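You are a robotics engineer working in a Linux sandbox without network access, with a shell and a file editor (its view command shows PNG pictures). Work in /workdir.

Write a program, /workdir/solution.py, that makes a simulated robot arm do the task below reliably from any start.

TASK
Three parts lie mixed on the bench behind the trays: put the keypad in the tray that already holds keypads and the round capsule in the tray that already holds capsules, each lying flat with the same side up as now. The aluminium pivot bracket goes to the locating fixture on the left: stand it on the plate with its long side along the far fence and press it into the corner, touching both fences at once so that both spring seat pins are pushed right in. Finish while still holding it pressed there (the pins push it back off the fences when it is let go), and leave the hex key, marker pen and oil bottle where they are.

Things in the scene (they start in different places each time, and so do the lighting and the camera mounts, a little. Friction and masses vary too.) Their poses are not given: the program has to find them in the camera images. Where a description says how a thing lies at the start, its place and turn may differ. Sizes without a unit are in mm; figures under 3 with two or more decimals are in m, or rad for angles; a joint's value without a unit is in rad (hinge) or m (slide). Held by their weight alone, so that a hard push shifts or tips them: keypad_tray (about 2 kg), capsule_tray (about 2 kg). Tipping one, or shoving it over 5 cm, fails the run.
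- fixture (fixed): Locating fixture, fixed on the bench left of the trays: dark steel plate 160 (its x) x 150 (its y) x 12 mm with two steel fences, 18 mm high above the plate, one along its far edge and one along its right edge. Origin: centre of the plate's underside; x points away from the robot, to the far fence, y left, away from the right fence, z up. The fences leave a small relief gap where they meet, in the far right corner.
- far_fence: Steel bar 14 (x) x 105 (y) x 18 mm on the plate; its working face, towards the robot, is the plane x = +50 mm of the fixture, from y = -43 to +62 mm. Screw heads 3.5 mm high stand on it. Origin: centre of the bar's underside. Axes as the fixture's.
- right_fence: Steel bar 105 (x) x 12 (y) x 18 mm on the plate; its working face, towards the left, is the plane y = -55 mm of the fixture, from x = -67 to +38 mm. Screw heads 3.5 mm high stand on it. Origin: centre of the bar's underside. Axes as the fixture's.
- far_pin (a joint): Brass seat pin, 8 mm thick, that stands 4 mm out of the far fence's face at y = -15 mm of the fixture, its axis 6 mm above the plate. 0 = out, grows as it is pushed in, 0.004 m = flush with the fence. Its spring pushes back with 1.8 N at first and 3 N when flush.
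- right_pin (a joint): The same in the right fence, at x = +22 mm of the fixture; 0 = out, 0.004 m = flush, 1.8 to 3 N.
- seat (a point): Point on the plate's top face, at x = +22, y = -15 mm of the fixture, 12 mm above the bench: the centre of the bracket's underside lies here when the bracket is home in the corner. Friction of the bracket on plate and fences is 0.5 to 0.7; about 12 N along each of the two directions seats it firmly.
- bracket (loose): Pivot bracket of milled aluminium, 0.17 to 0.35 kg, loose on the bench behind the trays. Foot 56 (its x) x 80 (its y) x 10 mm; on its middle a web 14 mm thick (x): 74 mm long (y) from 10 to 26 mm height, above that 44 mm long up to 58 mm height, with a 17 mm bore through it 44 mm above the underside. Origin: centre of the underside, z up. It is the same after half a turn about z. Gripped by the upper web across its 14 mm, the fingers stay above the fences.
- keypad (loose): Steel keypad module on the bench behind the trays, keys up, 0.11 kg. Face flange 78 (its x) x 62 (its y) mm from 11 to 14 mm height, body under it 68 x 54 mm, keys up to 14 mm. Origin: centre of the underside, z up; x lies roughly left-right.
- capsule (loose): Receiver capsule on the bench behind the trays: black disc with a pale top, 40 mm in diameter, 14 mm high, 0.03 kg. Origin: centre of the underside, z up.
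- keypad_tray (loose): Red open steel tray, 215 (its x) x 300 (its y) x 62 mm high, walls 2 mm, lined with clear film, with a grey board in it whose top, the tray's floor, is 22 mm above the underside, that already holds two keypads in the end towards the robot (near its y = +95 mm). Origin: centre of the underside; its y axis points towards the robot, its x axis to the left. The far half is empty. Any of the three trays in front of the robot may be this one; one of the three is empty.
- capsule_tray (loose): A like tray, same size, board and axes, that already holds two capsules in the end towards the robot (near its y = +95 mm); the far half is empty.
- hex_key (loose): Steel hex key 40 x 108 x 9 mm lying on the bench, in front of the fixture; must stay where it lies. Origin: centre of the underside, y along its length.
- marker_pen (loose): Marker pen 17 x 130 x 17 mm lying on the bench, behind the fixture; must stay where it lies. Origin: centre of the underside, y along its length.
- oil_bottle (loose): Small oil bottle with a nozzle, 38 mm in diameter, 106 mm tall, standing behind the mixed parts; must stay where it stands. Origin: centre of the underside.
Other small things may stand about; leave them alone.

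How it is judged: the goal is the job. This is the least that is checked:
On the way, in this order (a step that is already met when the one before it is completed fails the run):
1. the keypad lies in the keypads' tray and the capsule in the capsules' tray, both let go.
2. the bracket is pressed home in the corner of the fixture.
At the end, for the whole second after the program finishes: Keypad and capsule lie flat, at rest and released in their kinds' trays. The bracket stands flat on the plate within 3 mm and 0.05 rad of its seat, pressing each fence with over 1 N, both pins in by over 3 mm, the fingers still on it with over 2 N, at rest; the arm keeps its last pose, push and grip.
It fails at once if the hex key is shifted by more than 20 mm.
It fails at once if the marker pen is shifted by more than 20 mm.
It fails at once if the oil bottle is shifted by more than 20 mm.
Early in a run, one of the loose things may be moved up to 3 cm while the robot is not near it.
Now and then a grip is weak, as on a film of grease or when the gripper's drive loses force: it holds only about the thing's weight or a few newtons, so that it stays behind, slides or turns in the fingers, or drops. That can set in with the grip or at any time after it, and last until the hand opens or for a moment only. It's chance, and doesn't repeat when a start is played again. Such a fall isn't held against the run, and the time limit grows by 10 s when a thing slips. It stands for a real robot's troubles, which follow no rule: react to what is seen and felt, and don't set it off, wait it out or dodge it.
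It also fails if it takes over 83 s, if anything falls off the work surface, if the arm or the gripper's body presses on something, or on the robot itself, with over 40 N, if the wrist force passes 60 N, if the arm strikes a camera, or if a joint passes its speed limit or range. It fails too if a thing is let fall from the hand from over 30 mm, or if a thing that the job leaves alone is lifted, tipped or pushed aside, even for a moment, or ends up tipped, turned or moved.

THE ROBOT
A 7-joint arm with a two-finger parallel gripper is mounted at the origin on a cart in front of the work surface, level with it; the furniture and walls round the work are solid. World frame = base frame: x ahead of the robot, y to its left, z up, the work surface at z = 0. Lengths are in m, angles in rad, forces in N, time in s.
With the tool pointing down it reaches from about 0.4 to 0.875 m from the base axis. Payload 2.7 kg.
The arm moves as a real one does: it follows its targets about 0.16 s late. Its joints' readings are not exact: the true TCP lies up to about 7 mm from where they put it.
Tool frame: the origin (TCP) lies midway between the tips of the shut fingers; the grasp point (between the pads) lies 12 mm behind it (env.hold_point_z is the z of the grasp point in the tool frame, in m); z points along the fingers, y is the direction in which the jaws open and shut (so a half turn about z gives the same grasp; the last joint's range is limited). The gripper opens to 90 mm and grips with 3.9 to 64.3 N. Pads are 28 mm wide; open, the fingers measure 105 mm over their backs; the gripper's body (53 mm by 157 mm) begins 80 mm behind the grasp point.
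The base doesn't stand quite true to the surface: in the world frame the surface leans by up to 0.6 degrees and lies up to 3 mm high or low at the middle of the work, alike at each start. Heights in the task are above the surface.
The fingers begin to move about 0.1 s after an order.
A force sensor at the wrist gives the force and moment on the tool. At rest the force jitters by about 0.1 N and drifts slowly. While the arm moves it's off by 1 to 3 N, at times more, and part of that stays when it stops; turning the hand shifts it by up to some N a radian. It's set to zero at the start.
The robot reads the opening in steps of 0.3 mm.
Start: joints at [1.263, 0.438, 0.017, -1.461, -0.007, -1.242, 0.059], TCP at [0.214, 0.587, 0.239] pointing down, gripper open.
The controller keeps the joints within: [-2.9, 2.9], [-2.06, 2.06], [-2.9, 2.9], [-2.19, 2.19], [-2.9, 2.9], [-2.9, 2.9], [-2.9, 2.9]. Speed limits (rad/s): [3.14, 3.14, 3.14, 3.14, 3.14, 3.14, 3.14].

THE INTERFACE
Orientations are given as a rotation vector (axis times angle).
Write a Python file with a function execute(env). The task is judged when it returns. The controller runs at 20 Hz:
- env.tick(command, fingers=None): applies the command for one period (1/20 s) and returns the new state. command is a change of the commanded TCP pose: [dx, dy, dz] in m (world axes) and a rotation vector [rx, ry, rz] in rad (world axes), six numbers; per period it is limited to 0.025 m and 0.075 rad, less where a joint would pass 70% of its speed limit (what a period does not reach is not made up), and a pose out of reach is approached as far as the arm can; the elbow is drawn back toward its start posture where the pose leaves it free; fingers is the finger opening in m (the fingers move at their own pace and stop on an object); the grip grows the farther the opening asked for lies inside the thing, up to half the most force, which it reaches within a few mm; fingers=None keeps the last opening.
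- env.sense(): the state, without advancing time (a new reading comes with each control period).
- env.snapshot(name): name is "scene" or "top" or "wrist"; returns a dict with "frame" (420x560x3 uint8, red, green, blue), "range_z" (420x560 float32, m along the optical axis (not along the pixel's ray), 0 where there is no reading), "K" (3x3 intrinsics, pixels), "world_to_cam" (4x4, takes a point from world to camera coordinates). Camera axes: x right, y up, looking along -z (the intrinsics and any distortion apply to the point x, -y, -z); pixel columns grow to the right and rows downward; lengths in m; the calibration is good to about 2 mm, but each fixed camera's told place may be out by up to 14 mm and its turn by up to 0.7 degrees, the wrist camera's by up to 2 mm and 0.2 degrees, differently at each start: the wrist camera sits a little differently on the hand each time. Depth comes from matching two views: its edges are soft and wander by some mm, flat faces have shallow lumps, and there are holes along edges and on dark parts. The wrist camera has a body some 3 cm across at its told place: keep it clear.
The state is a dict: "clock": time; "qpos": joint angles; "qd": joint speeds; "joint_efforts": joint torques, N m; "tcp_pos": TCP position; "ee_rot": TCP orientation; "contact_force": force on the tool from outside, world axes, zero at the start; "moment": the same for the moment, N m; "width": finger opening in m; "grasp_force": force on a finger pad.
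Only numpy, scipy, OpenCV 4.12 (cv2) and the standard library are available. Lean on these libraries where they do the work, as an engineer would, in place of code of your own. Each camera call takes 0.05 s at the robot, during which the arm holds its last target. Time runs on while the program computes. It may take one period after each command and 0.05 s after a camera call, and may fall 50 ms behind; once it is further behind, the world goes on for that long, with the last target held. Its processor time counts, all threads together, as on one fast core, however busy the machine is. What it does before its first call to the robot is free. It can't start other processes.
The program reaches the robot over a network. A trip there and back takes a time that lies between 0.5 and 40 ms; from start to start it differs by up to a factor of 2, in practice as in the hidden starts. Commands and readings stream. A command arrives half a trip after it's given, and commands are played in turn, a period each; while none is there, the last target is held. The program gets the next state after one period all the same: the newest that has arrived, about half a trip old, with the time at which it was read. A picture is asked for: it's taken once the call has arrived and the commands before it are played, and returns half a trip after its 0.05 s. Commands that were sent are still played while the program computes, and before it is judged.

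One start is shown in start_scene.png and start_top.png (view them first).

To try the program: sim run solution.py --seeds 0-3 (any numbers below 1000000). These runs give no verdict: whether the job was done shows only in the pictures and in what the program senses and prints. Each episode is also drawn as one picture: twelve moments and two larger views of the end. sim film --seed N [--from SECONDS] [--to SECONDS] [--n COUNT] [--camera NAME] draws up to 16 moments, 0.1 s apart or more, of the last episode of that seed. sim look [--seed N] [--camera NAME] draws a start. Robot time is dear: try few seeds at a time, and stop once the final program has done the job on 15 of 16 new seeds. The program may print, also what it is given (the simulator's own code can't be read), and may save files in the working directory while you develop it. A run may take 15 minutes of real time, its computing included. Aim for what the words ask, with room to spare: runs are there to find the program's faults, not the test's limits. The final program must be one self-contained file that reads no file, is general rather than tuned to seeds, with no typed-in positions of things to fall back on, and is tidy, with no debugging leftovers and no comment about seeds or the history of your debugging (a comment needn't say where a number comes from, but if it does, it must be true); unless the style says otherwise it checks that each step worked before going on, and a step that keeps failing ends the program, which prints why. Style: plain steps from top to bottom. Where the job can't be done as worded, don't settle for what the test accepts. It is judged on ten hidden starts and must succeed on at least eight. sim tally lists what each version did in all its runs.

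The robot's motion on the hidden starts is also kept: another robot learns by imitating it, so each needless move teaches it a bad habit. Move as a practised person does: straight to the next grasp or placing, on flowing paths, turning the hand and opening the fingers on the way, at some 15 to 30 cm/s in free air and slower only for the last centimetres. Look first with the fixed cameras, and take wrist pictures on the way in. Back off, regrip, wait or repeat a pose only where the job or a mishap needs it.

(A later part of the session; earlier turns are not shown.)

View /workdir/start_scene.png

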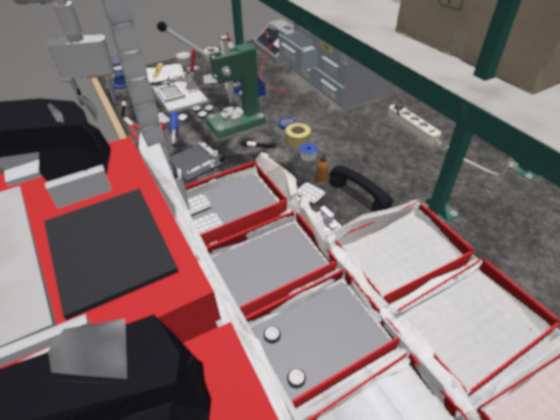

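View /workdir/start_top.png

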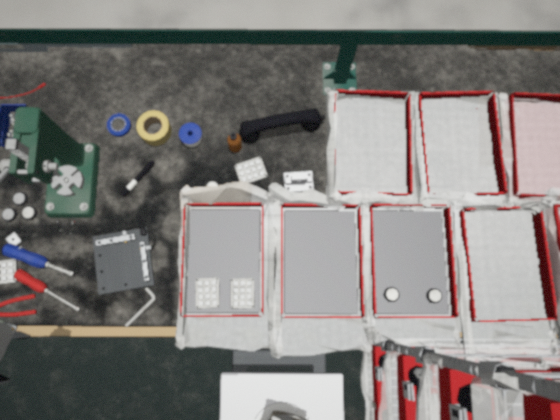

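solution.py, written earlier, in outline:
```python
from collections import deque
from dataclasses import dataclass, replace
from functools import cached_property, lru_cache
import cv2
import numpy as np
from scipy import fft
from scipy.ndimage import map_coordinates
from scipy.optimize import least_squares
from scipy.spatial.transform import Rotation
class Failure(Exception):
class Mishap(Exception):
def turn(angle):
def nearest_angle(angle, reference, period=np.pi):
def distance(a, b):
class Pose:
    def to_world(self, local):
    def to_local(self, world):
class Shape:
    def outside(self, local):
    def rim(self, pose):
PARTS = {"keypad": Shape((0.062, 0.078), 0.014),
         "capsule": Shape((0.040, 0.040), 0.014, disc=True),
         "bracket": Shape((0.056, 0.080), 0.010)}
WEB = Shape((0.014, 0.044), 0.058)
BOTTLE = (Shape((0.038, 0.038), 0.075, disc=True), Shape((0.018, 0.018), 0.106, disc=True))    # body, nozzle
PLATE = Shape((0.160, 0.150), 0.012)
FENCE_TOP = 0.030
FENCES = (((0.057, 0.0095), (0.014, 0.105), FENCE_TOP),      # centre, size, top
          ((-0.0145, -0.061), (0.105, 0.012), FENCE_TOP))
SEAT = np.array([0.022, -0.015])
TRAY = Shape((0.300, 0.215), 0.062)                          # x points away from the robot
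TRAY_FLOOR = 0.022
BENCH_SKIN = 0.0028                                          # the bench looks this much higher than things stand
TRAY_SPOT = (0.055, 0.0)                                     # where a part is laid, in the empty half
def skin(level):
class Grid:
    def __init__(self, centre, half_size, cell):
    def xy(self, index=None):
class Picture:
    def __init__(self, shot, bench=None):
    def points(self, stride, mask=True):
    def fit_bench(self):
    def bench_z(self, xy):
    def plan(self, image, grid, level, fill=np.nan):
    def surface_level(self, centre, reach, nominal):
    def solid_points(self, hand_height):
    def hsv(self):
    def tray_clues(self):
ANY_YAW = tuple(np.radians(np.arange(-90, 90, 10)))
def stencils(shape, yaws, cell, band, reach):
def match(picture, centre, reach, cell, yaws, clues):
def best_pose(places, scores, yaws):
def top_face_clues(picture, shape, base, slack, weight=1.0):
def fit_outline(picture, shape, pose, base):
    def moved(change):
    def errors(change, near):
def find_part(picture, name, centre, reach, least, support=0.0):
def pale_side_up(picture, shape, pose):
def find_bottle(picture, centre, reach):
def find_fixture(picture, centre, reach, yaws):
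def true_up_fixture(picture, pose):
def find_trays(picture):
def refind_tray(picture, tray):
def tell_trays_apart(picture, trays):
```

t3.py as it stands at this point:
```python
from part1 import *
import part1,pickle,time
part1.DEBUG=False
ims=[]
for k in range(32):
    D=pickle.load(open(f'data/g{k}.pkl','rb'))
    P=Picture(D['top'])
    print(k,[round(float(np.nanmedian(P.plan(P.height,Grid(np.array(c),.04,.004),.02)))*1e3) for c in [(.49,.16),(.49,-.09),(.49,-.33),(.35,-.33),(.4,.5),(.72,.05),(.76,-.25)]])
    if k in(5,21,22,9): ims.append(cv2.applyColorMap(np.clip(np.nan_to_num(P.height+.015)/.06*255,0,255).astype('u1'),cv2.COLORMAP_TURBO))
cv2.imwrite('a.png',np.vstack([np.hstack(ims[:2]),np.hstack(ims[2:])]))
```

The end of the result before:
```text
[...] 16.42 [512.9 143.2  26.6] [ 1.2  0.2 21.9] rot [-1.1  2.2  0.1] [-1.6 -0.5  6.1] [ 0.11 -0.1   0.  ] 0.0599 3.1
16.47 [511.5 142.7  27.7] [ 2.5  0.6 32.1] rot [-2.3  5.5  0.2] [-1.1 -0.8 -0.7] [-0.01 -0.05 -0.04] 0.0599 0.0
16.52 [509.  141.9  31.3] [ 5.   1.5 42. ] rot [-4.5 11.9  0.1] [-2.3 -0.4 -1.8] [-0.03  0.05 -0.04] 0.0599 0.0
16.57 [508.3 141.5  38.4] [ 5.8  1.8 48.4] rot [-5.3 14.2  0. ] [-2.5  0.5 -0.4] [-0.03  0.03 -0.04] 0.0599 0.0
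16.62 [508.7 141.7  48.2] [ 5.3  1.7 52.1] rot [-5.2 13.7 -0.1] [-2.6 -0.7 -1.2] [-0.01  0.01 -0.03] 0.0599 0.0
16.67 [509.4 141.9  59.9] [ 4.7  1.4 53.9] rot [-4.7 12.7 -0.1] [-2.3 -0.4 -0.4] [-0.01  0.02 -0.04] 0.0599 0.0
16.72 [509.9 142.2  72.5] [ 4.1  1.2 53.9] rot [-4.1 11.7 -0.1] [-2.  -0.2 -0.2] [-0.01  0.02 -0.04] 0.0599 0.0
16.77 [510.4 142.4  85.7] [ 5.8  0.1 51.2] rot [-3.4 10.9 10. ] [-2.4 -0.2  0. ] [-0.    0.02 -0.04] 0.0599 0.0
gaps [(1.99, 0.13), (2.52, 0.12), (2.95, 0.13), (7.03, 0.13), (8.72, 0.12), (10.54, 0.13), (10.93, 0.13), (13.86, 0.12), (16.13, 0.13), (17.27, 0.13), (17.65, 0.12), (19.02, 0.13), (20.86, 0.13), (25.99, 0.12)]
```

```bash
cd /workdir && python3 -c "
import cv2,numpy as np
I=cv2.imread('pics/part_8_106.png');print(I.shape)
h,w=I.shape[0]//4,I.shape[1]//4
F=[I[r*h:(r+1)*h,c*w:(c+1)*w] for r in range(4) for c in range(4)]
D=[np.maximum(cv2.absdiff(f,F[0]),f//3) for f in F]
cv2.imwrite('a.png',cv2.resize(np.vstack([np.hstack(D[i:i+4]) for i in range(0,16,4)]),None,fx=1.6,fy=1.6))
"; python3 tr.py s106 11.8 15.3 2
```

View /workdir/a.png

```text
(900, 1200, 3)
11.81 [672.1 -30.9  19.2] [ -2.1  -3.5 -11. ] rot [ 3.4 -1.3  3.2] [-1.  -1.2  1.3] [-0.04  0.03 -0.04] 0.0599 0.0
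11.91 [671.4 -32.6  13.4] [-1.4 -1.9 -4.5] rot [ 1.6 -1.1  1.3] [-1.3 -0.3  0. ] [-0.04  0.02 -0.04] 0.0599 0.0
12.01 [670.8 -33.4  10.6] [-0.9 -1.  -1.6] rot [ 0.5 -0.5  0.5] [-1.7 -0.4  0.1] [-0.02  0.03 -0.04] 0.0591 0.0
12.11 [670.7 -33.9  10.4] [-0.8 -0.6 -1.4] rot [-0.4 -0.9  0.1] [-1.5 -0.5  0.5] [-0.02  0.02 -0.04] 0.0498 0.0
12.21 [670.7 -34.3  10.4] [-0.8 -0.2 -1.5] rot [-1.1 -1.1 -0.1] [-1.7 -0.5  0.4] [-0.03  0.02 -0.05] 0.039 32.3
12.31 [670.7 -34.5  10.5] [-0.8  0.   0.8] rot [-1.6 -1.   0.9] [-1.7 -0.6 -0.1] [-0.02  0.02 -0.04] 0.039 32.1
12.41 [670.6 -34.7  10.5] [-0.7  0.3 12. ] rot [-2.1 -1.   1.5] [-1.3 -0.3  0. ] [-0.02  0.02 -0.04] 0.0393 13.5
12.51 [669.1 -34.9  11.1] [ 0.9  0.4 31.7] rot [-2.5  3.4  2.3] [-0.9 -0.9 -1.1] [-0.05 -0.01 -0.03] 0.0396 5.0
12.61 [664.3 -34.4  20.6] [ 5.6 -0.1 49.1] rot [-1.1 14.6  1.3] [-2.8 -1.2 -2.1] [-0.03  0.08 -0.05] 0.0396 4.9
12.71 [665.  -34.5  42.6] [ 5.   0.1 54. ] rot [-1.4 13.3  1.1] [-1.4 -0.1  0.8] [-0.02  0.01 -0.03] 0.0396 4.9
12.81 [666.3 -34.8  69.2] [ 2.2  2.  48.6] rot [-2.1 10.4  0.9] [-2.1 -0.1 -0.1] [-0.01  0.01 -0.04] 0.0396 4.9
12.91 [666.9 -35.   94.6] [-5.9 10.6 36.4] rot [-2.7  7.6  0.2] [-1.4 -0.   0.7] [-0.07 -0.02 -0.04] 0.0396 4.9
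13.01 [664.3 -31.4 114.2] [-16.7  22.3  25.2] rot [-2.6  5.5  0.4] [-0.9 -2.2 -0.3] [-0.09  0.08 -0.04] 0.0396 4.9
13.11 [660.3 -20.4 131. ] [-30.4  31.5  10.6] rot [-0.9 -3.4 -0.3] [ 0.7 -0.6  0.4] [-0.08 -0.09 -0.03] 0.0396 4.9
13.21 [645.9  -4.1 139.7] [-33.8  35.4   1.8] rot [-0.8 -2.   0.1] [-0.4 -1.5  0.9] [-0.04 -0.03 -0.04] 0.0396 4.9
13.31 [627.5  15.5 142.2] [-33.2  36.1  -0.7] rot [-0.9  2.7  1. ] [-2.6 -0.5  0. ] [-0.03  0.01 -0.04] 0.0396 4.9
13.41 [609.6  35.9 142.8] [-33.2  36.   -1.2] rot [-0.9  3.4  1.7] [-1.8  1.5  1. ] [-0.03  0.03 -0.04] 0.0396 4.9
13.51 [591.7  56.2 142.9] [-33.1  36.   -1.4] rot [-1.   3.7  2. ] [-0.9 -0.3  0. ] [-0.03  0.01 -0.04] 0.0396 4.9
13.61 [573.9  76.5 143. ] [-33.1  36.   -1.4] rot [-1.2  3.7  2. ] [-2.6  0.9 -1.4] [-0.03  0.02 -0.04] 0.0396 4.9
13.71 [556.   96.7 143. ] [-29.5  31.9  -3.7] rot [-1.3  3.6  2.1] [-3.1  0.   0.4] [-0.02  0.02 -0.04] 0.0396 4.9
13.81 [539.4 115.7 142.6] [-22.7  24.1 -14.6] rot [-1.1  3.1  3. ] [-1.5  0.3 -0.5] [ 0.02  0.06 -0.05] 0.0396 4.9
13.98 [519.6 139.5 130.6] [ -8.1   6.4 -22.8] rot [ 0.7 -0.9  4.7] [-2.5  0.8 -0.5] [ 0.07  0.07 -0.04] 0.0396 4.9
14.08 [515.3 144.4 123.1] [ -2.9   0.9 -41. ] rot [ 2.  -5.3  3.3] [-1.7 -0.6  2.2] [-0.01  0.05 -0.04] 0.0396 4.9
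14.18 [514.9 146.3 106.5] [ -0.8  -2.9 -42.7] rot [ 2.8 -9.   2. ] [-1.7 -0.9  0.9] [ 0.02  0.04 -0.04] 0.0396 4.9
14.28 [514.8 145.2  85. ] [ -0.8  -1.8 -32.7] rot [ 1.4 -6.3  0.2] [-0.4 -1.4  0.2] [-0.01  0.03 -0.04] 0.0396 4.9
14.38 [514.9 144.1  67.9] [ -0.8  -0.8 -22.8] rot [ 0.8 -3.9 -1.7] [-1.4  0.3  0.9] [-0.04  0.02 -0.04] 0.0396 4.9
14.48 [515.1 143.6  56. ] [ -1.   -0.3 -15.6] rot [ 0.7 -3.3 -1.8] [-2.  -0.6 -0.8] [-0.03  0.02 -0.04] 0.0396 4.9
14.58 [514.9 143.6  47.8] [ -0.8  -0.3 -10.4] rot [ 0.6 -2.3 -1.2] [-1.7 -1.6  0.3] [-0.03  0.02 -0.04] 0.0396 4.9
14.68 [514.7 143.7  42.4] [-0.6 -0.4 -7. ] rot [ 0.4 -1.4 -0.8] [-1.8 -1.   0.6] [-0.02  0.01 -0.03] 0.0396 4.9
14.78 [514.6 143.8  39. ] [-0.5 -0.4 -4.7] rot [ 0.3 -1.  -0.5] [-1.2 -1.2 -0.1] [-0.03  0.02 -0.03] 0.0396 4.9
14.88 [514.5 143.8  36.8] [-0.4 -0.4 -3.6] rot [ 0.2 -0.7 -0.3] [-1.2 -0.9  0.5] [-0.02  0.02 -0.03] 0.0396 4.9
14.98 [514.4 143.8  35.4] [-0.4 -0.4 -3.1] rot [ 0.2 -0.5 -0.2] [-1.6 -0.5  0.1] [-0.02  0.02 -0.04] 0.0396 4.9
15.08 [514.4 143.8  34.2] [-0.3 -0.4 -3. ] rot [ 0.2 -0.4 -0.1] [-1.6 -0.6 -0.2] [-0.02  0.03 -0.04] 0.0396 4.9
15.18 [514.4 143.8  33.1] [-0.3 -0.4 -2.9] rot [ 0.1 -0.3 -0.1] [-1.6 -0.3 -0. ] [-0.02  0.03 -0.05] 0.0396 4.9
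15.28 [514.3 143.7  32.1] [-0.3 -0.4 -2.8] rot [ 0.1 -0.2 -0.1] [-1.7 -0.6  1.1] [-0.03  0.05 -0.04] 0.0396 4.9
gaps [(1.99, 0.13), (2.52, 0.12), (2.95, 0.13), (7.03, 0.13), (8.72, 0.12), (10.54, 0.13), (10.93, 0.13), (13.86, 0.12), (16.13, 0.13), (17.27, 0.13), (17.65, 0.12), (19.02, 0.13), (20.86, 0.13), (25.99, 0.12)]
```

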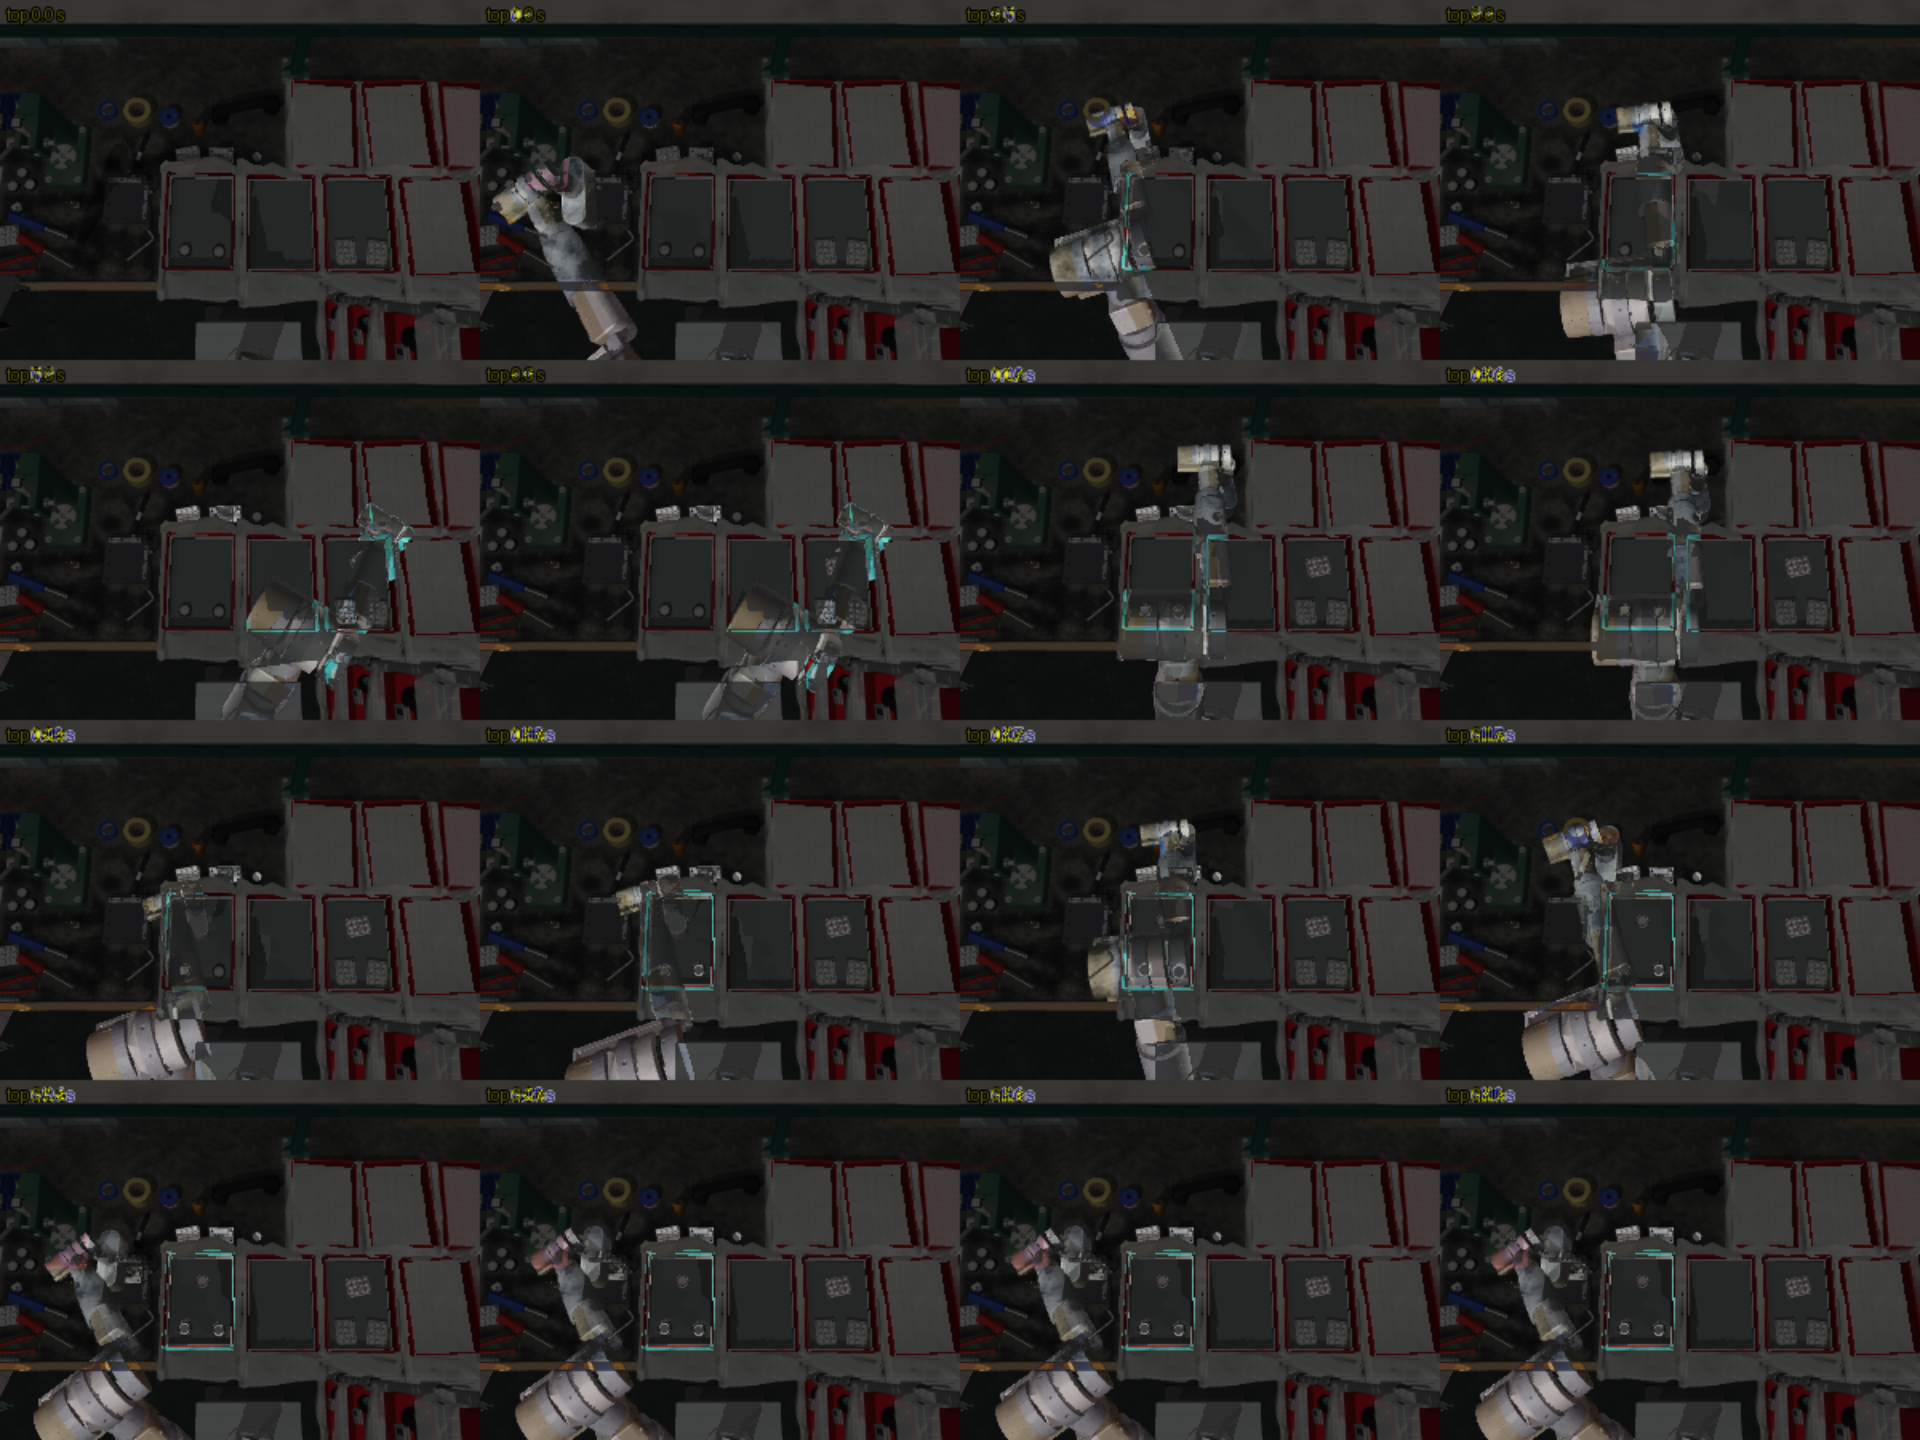

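```bash
cd /workdir && cat > t3.py <<'E'
from solution import *
import solution,pickle,time
ims=[]
for k in range(32):
    D=pickle.load(open(f'data/g{k}.pkl','rb'));solution.LOG.clear()
    P=Picture(D['top']);T=find_trays(P)
    f=find_fixture(P,T[0].to_world([.05,.27]),.13,tuple(np.radians(np.arange(-36,37,6))))
    t0=time.process_time()
    c=(T[1].xy+T[2].xy)/2+[TRAY.size[0]+.02,0]
    red=P.tray_clues[0][3]
    dark=np.float32(P.hsv[...,2]<90)
    clues=[P.tray_clues[0],(TRAY,(-1.0,-0.012),TRAY.height,-3*red-3*dark)]
    s,p=best_pose(*match(P,c,(.06,.1),.004,tuple(np.radians(np.arange(-6,7,2))),clues))
    print(k,round(s,2),p.xy.round(3),round(p.yaw,3),p.to_world([-.1,.1075]).round(3),np.mean([t.xy for t in T],0).round(3),round(time.process_time()-t0,3))
    I=cv2.resize(P.colour[...,::-1],None,fx=2,fy=2,interpolation=cv2.INTER_CUBIC)
    def draw(sh,p,c):
        q=np.c_[sh.rim(p),np.ones(len(sh.rim(p)))]@P.projection.T
        for u,v in (2*q[:,:2]/q[:,2:]+.5).round().astype(int)[::2]: cv2.circle(I,(u,v),1,c,-1)
    for t_ in T: draw(TRAY,t_,(255,0,0))
    draw(TRAY,replace(p,z=P.bench_z(p.xy)),(0,160,0))
    ims.append(I[140:460,570:890])
cv2.imwrite('a.png',np.vstack([np.hstack(ims[i:i+6]) for i in range(0,24,6)]))
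E
python3 t3.py; python3 tr.py s104 >/dev/null
```

View /workdir/a.png

View /workdir/sh.png

```text
0 0.51 [ 0.773 -0.243] 0.0 [ 0.673 -0.135] [ 0.438 -0.096] 0.055
1 0.49 [ 0.76  -0.227] 0.0 [ 0.66  -0.119] [ 0.422 -0.08 ] 0.015
2 0.49 [ 0.767 -0.251] 0.0 [ 0.667 -0.143] [ 0.434 -0.108] 0.016
3 0.51 [ 0.755 -0.241] -0.07 [ 0.663 -0.127] [ 0.438 -0.092] 0.013
4 0.5 [ 0.776 -0.24 ] -0.07 [ 0.684 -0.126] [ 0.436 -0.072] 0.016
5 0.51 [ 0.766 -0.247] -0.07 [ 0.674 -0.133] [ 0.444 -0.094] 0.012
6 0.54 [ 0.771 -0.248] 0.0 [ 0.671 -0.14 ] [ 0.45  -0.104] 0.015
7 0.53 [ 0.776 -0.244] 0.0 [ 0.676 -0.136] [ 0.446 -0.092] 0.014
8 0.49 [ 0.752 -0.242] 0.0 [ 0.652 -0.134] [ 0.432 -0.096] 0.019
9 0.53 [ 0.768 -0.24 ] 0.0 [ 0.668 -0.132] [ 0.438 -0.092] 0.016
10 0.47 [ 0.778 -0.238] -0.07 [ 0.686 -0.124] [ 0.456 -0.086] 0.02
11 0.5 [ 0.765 -0.252] -0.07 [ 0.673 -0.138] [ 0.432 -0.102] 0.017
12 0.53 [ 0.767 -0.238] -0.07 [ 0.675 -0.124] [ 0.448 -0.08 ] 0.014
13 0.56 [ 0.782 -0.238] 0.0 [ 0.682 -0.13 ] [ 0.454 -0.086] 0.019
14 0.53 [ 0.77  -0.227] 0.0 [ 0.67  -0.119] [ 0.434 -0.082] 0.018
15 0.51 [ 0.768 -0.237] 0.0 [ 0.668 -0.129] [ 0.446 -0.09 ] 0.013
16 0.51 [ 0.753 -0.237] -0.07 [ 0.661 -0.123] [ 0.408 -0.07 ] 0.011
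17 0.5 [ 0.759 -0.254] 0.0 [ 0.659 -0.146] [ 0.438 -0.11 ] 0.012
18 0.49 [ 0.774 -0.234] 0.0 [ 0.674 -0.126] [ 0.452 -0.086] 0.012
19 0.52 [ 0.767 -0.254] 0.0 [ 0.667 -0.146] [ 0.438 -0.11 ] 0.012
20 0.53 [ 0.783 -0.226] 0.0 [ 0.683 -0.119] [ 0.436 -0.04 ] 0.017
21 0.51 [ 0.779 -0.234] 0.0 [ 0.679 -0.126] [ 0.46 -0.08] 0.015
22 0.53 [ 0.762 -0.249] -0.07 [ 0.67  -0.135] [ 0.438 -0.102] 0.018
23 0.48 [ 0.768 -0.252] 0.0 [ 0.668 -0.144] [ 0.426 -0.09 ] 0.02
24 0.53 [ 0.762 -0.227] 0.0 [ 0.662 -0.119] [ 0.43 -0.08] 0.021
25 0.53 [ 0.763 -0.244] 0.0 [ 0.663 -0.136] [ 0.426 -0.102] 0.016
26 0.52 [ 0.749 -0.238] -0.07 [ 0.657 -0.124] [ 0.424 -0.086] 0.019
27 0.53 [ 0.779 -0.245] -0.07 [ 0.687 -0.131] [ 0.44 -0.09] 0.018
28 0.46 [ 0.768 -0.221] 0.0 [ 0.668 -0.113] [ 0.444 -0.078] 0.019
29 0.55 [ 0.771 -0.245] 0.0 [ 0.671 -0.137] [ 0.43  -0.082] 0.018
30 0.5 [ 0.757 -0.249] 0.0 [ 0.657 -0.141] [ 0.41  -0.082] 0.02
31 0.49 [ 0.781 -0.24 ] -0.07 [ 0.689 -0.126] [ 0.45  -0.094] 0.014
```

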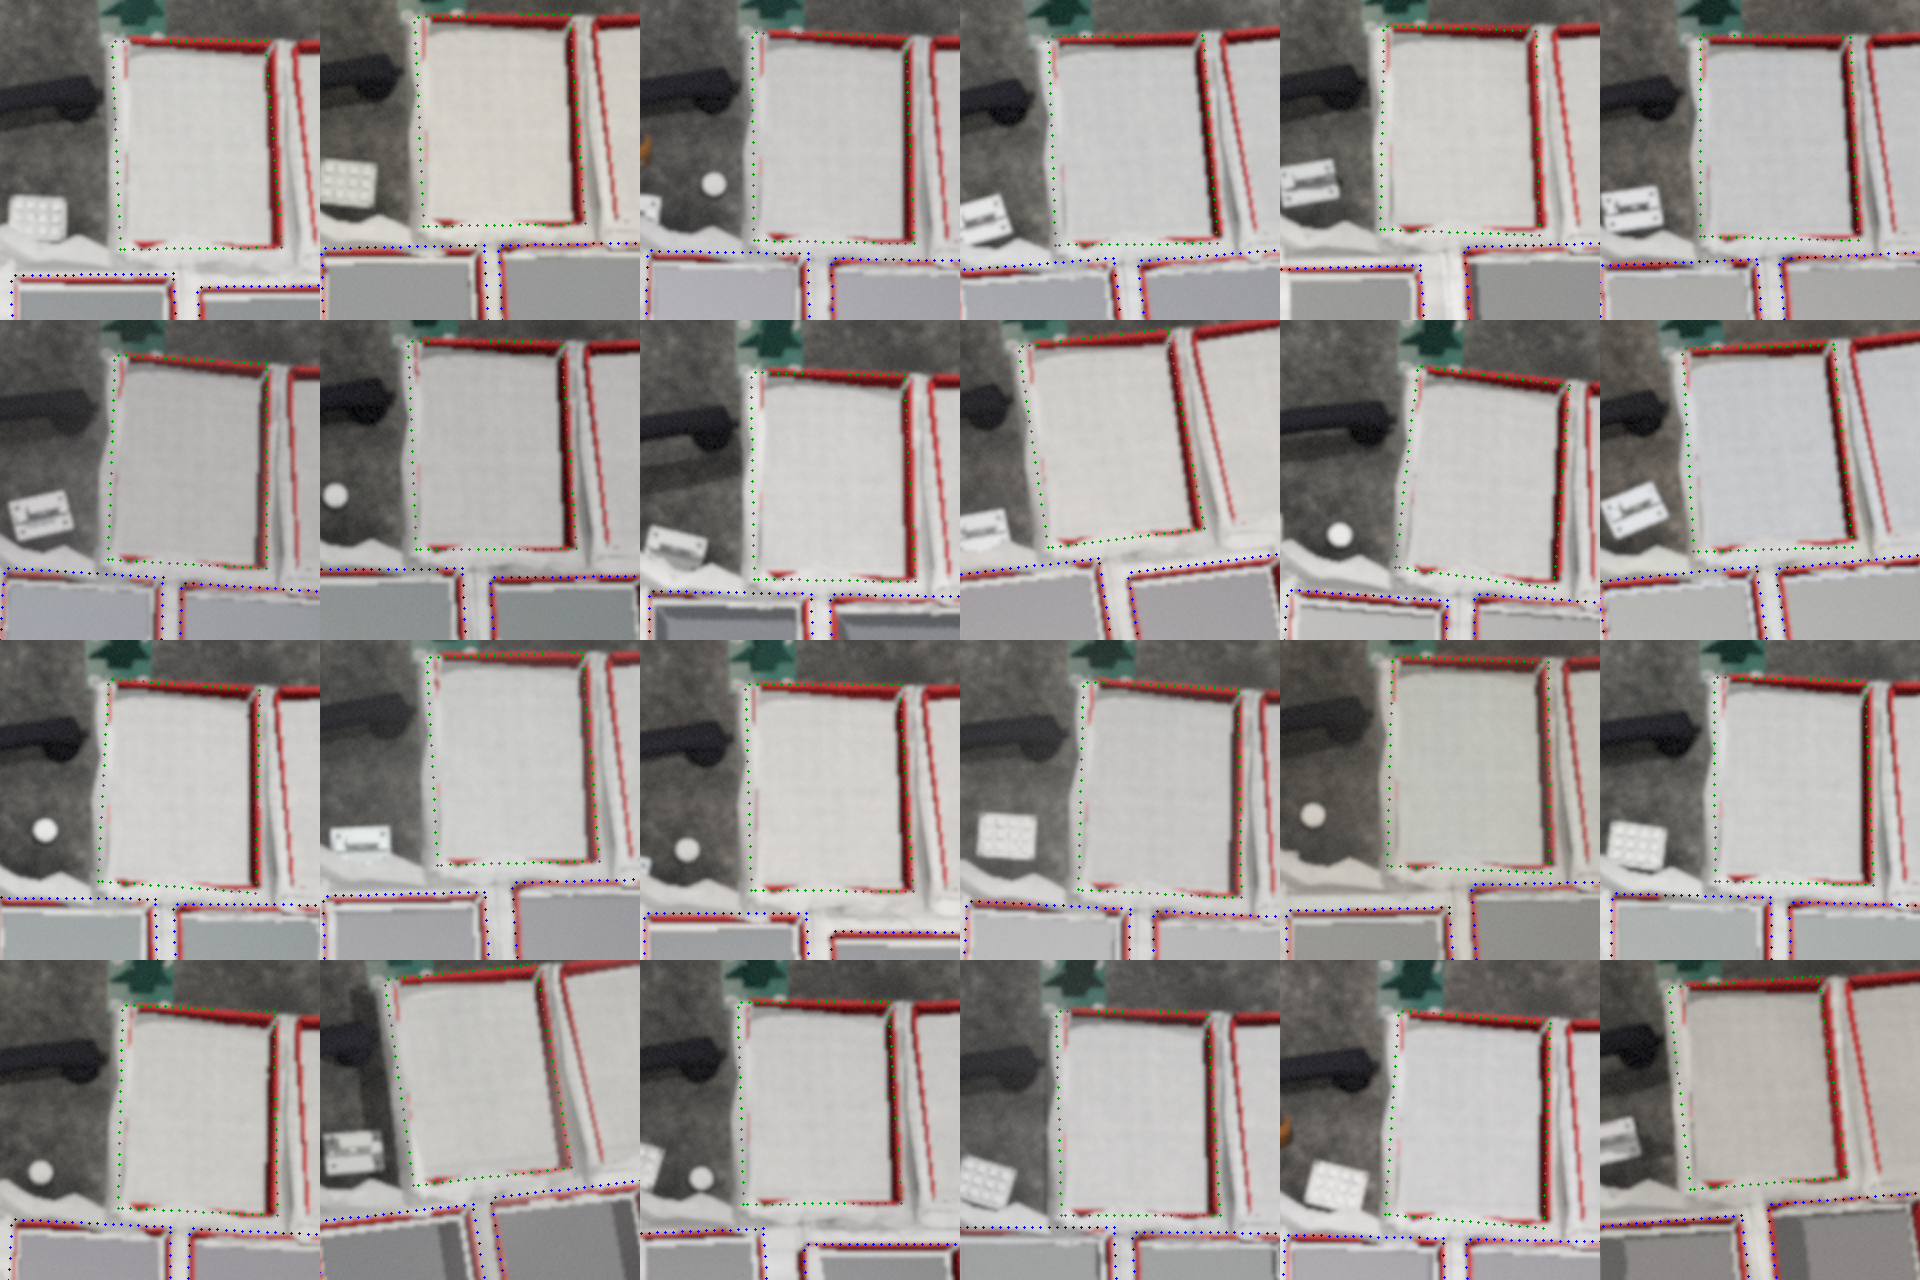

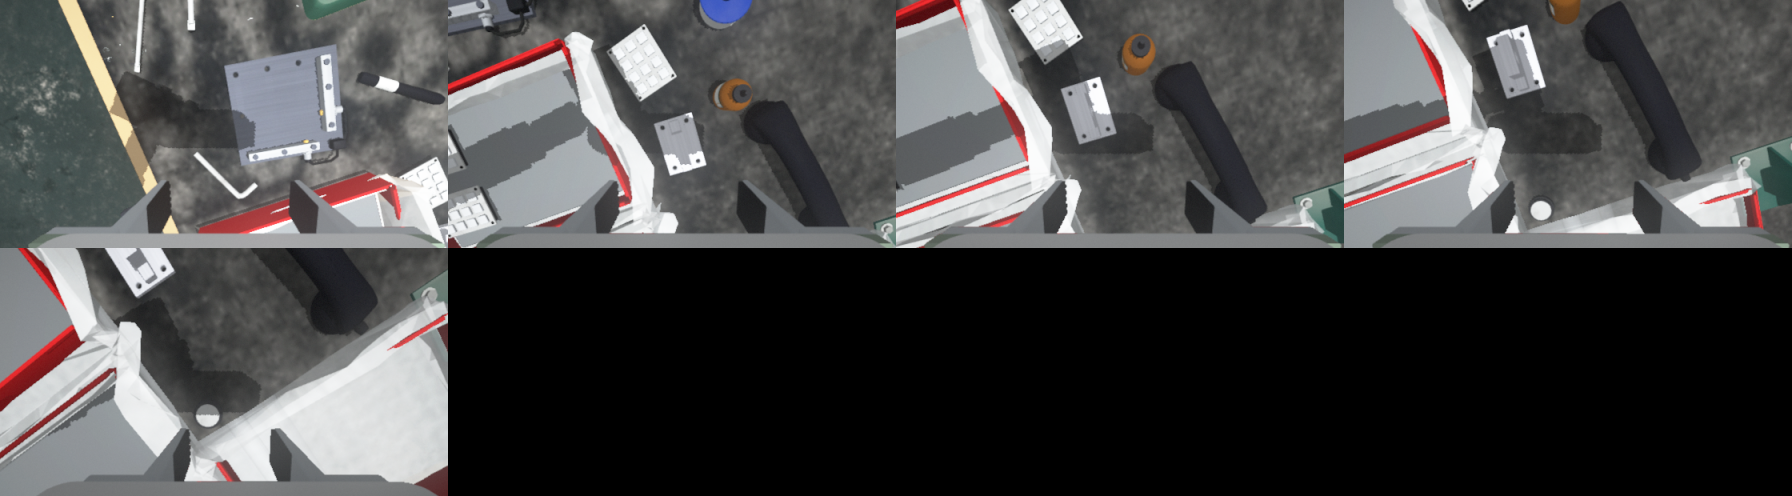

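```bash
cd /workdir && sed -i 's/clues=\[P.tray_clues\[0\].*/clues=[P.tray_clues[0],(TRAY,(0.005,0.012),TRAY.height,-0.7*red)]/' t3.py && python3 t3.py
```

View /workdir/a.png

```text
0 0.57 [ 0.777 -0.255] -0.035 [ 0.681 -0.144] [ 0.438 -0.096] 0.033
1 0.61 [ 0.764 -0.231] -0.035 [ 0.668 -0.12 ] [ 0.422 -0.08 ] 0.009
2 0.64 [ 0.771 -0.259] -0.035 [ 0.675 -0.148] [ 0.434 -0.108] 0.009
3 0.61 [ 0.759 -0.249] -0.035 [ 0.663 -0.138] [ 0.438 -0.092] 0.011
4 0.62 [ 0.784 -0.248] -0.035 [ 0.688 -0.137] [ 0.436 -0.072] 0.016
5 0.59 [ 0.766 -0.251] -0.035 [ 0.67 -0.14] [ 0.444 -0.094] 0.012
6 0.62 [ 0.775 -0.252] -0.035 [ 0.679 -0.141] [ 0.45  -0.104] 0.014
7 0.59 [ 0.78  -0.248] -0.035 [ 0.684 -0.137] [ 0.446 -0.092] 0.016
8 0.6 [ 0.76 -0.25] -0.035 [ 0.664 -0.139] [ 0.432 -0.096] 0.012
9 0.62 [ 0.772 -0.248] -0.035 [ 0.676 -0.137] [ 0.438 -0.092] 0.013
10 0.6 [ 0.782 -0.246] -0.035 [ 0.686 -0.135] [ 0.456 -0.086] 0.016
11 0.58 [ 0.769 -0.256] -0.035 [ 0.673 -0.145] [ 0.432 -0.102] 0.014
12 0.63 [ 0.771 -0.242] -0.035 [ 0.675 -0.131] [ 0.448 -0.08 ] 0.011
13 0.6 [ 0.786 -0.242] -0.035 [ 0.69  -0.131] [ 0.454 -0.086] 0.015
14 0.58 [ 0.774 -0.235] 0.0 [ 0.674 -0.127] [ 0.434 -0.082] 0.015
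15 0.61 [ 0.772 -0.241] -0.035 [ 0.676 -0.13 ] [ 0.446 -0.09 ] 0.014
16 0.62 [ 0.757 -0.241] -0.035 [ 0.661 -0.13 ] [ 0.408 -0.07 ] 0.015
17 0.61 [ 0.763 -0.262] -0.035 [ 0.667 -0.151] [ 0.438 -0.11 ] 0.015
18 0.6 [ 0.774 -0.238] -0.035 [ 0.678 -0.127] [ 0.452 -0.086] 0.014
19 0.58 [ 0.767 -0.262] -0.035 [ 0.671 -0.151] [ 0.438 -0.11 ] 0.012
20 0.62 [ 0.787 -0.234] -0.035 [ 0.691 -0.123] [ 0.436 -0.04 ] 0.011
21 0.62 [ 0.783 -0.238] -0.035 [ 0.687 -0.127] [ 0.46 -0.08] 0.017
22 0.63 [ 0.766 -0.257] -0.035 [ 0.67  -0.146] [ 0.438 -0.102] 0.016
23 0.6 [ 0.772 -0.264] -0.035 [ 0.676 -0.153] [ 0.426 -0.09 ] 0.018
24 0.6 [ 0.766 -0.231] -0.035 [ 0.67 -0.12] [ 0.43 -0.08] 0.017
25 0.59 [ 0.767 -0.252] -0.035 [ 0.671 -0.141] [ 0.426 -0.102] 0.016
26 0.58 [ 0.753 -0.242] -0.035 [ 0.657 -0.131] [ 0.424 -0.086] 0.016
27 0.59 [ 0.783 -0.253] 0.0 [ 0.683 -0.145] [ 0.44 -0.09] 0.017
28 0.6 [ 0.768 -0.229] 0.0 [ 0.668 -0.121] [ 0.444 -0.078] 0.018
29 0.61 [ 0.775 -0.245] 0.0 [ 0.675 -0.137] [ 0.43  -0.082] 0.012
30 0.57 [ 0.761 -0.253] -0.035 [ 0.665 -0.142] [ 0.41  -0.082] 0.012
31 0.58 [ 0.785 -0.248] -0.035 [ 0.689 -0.137] [ 0.45  -0.094] 0.012
```

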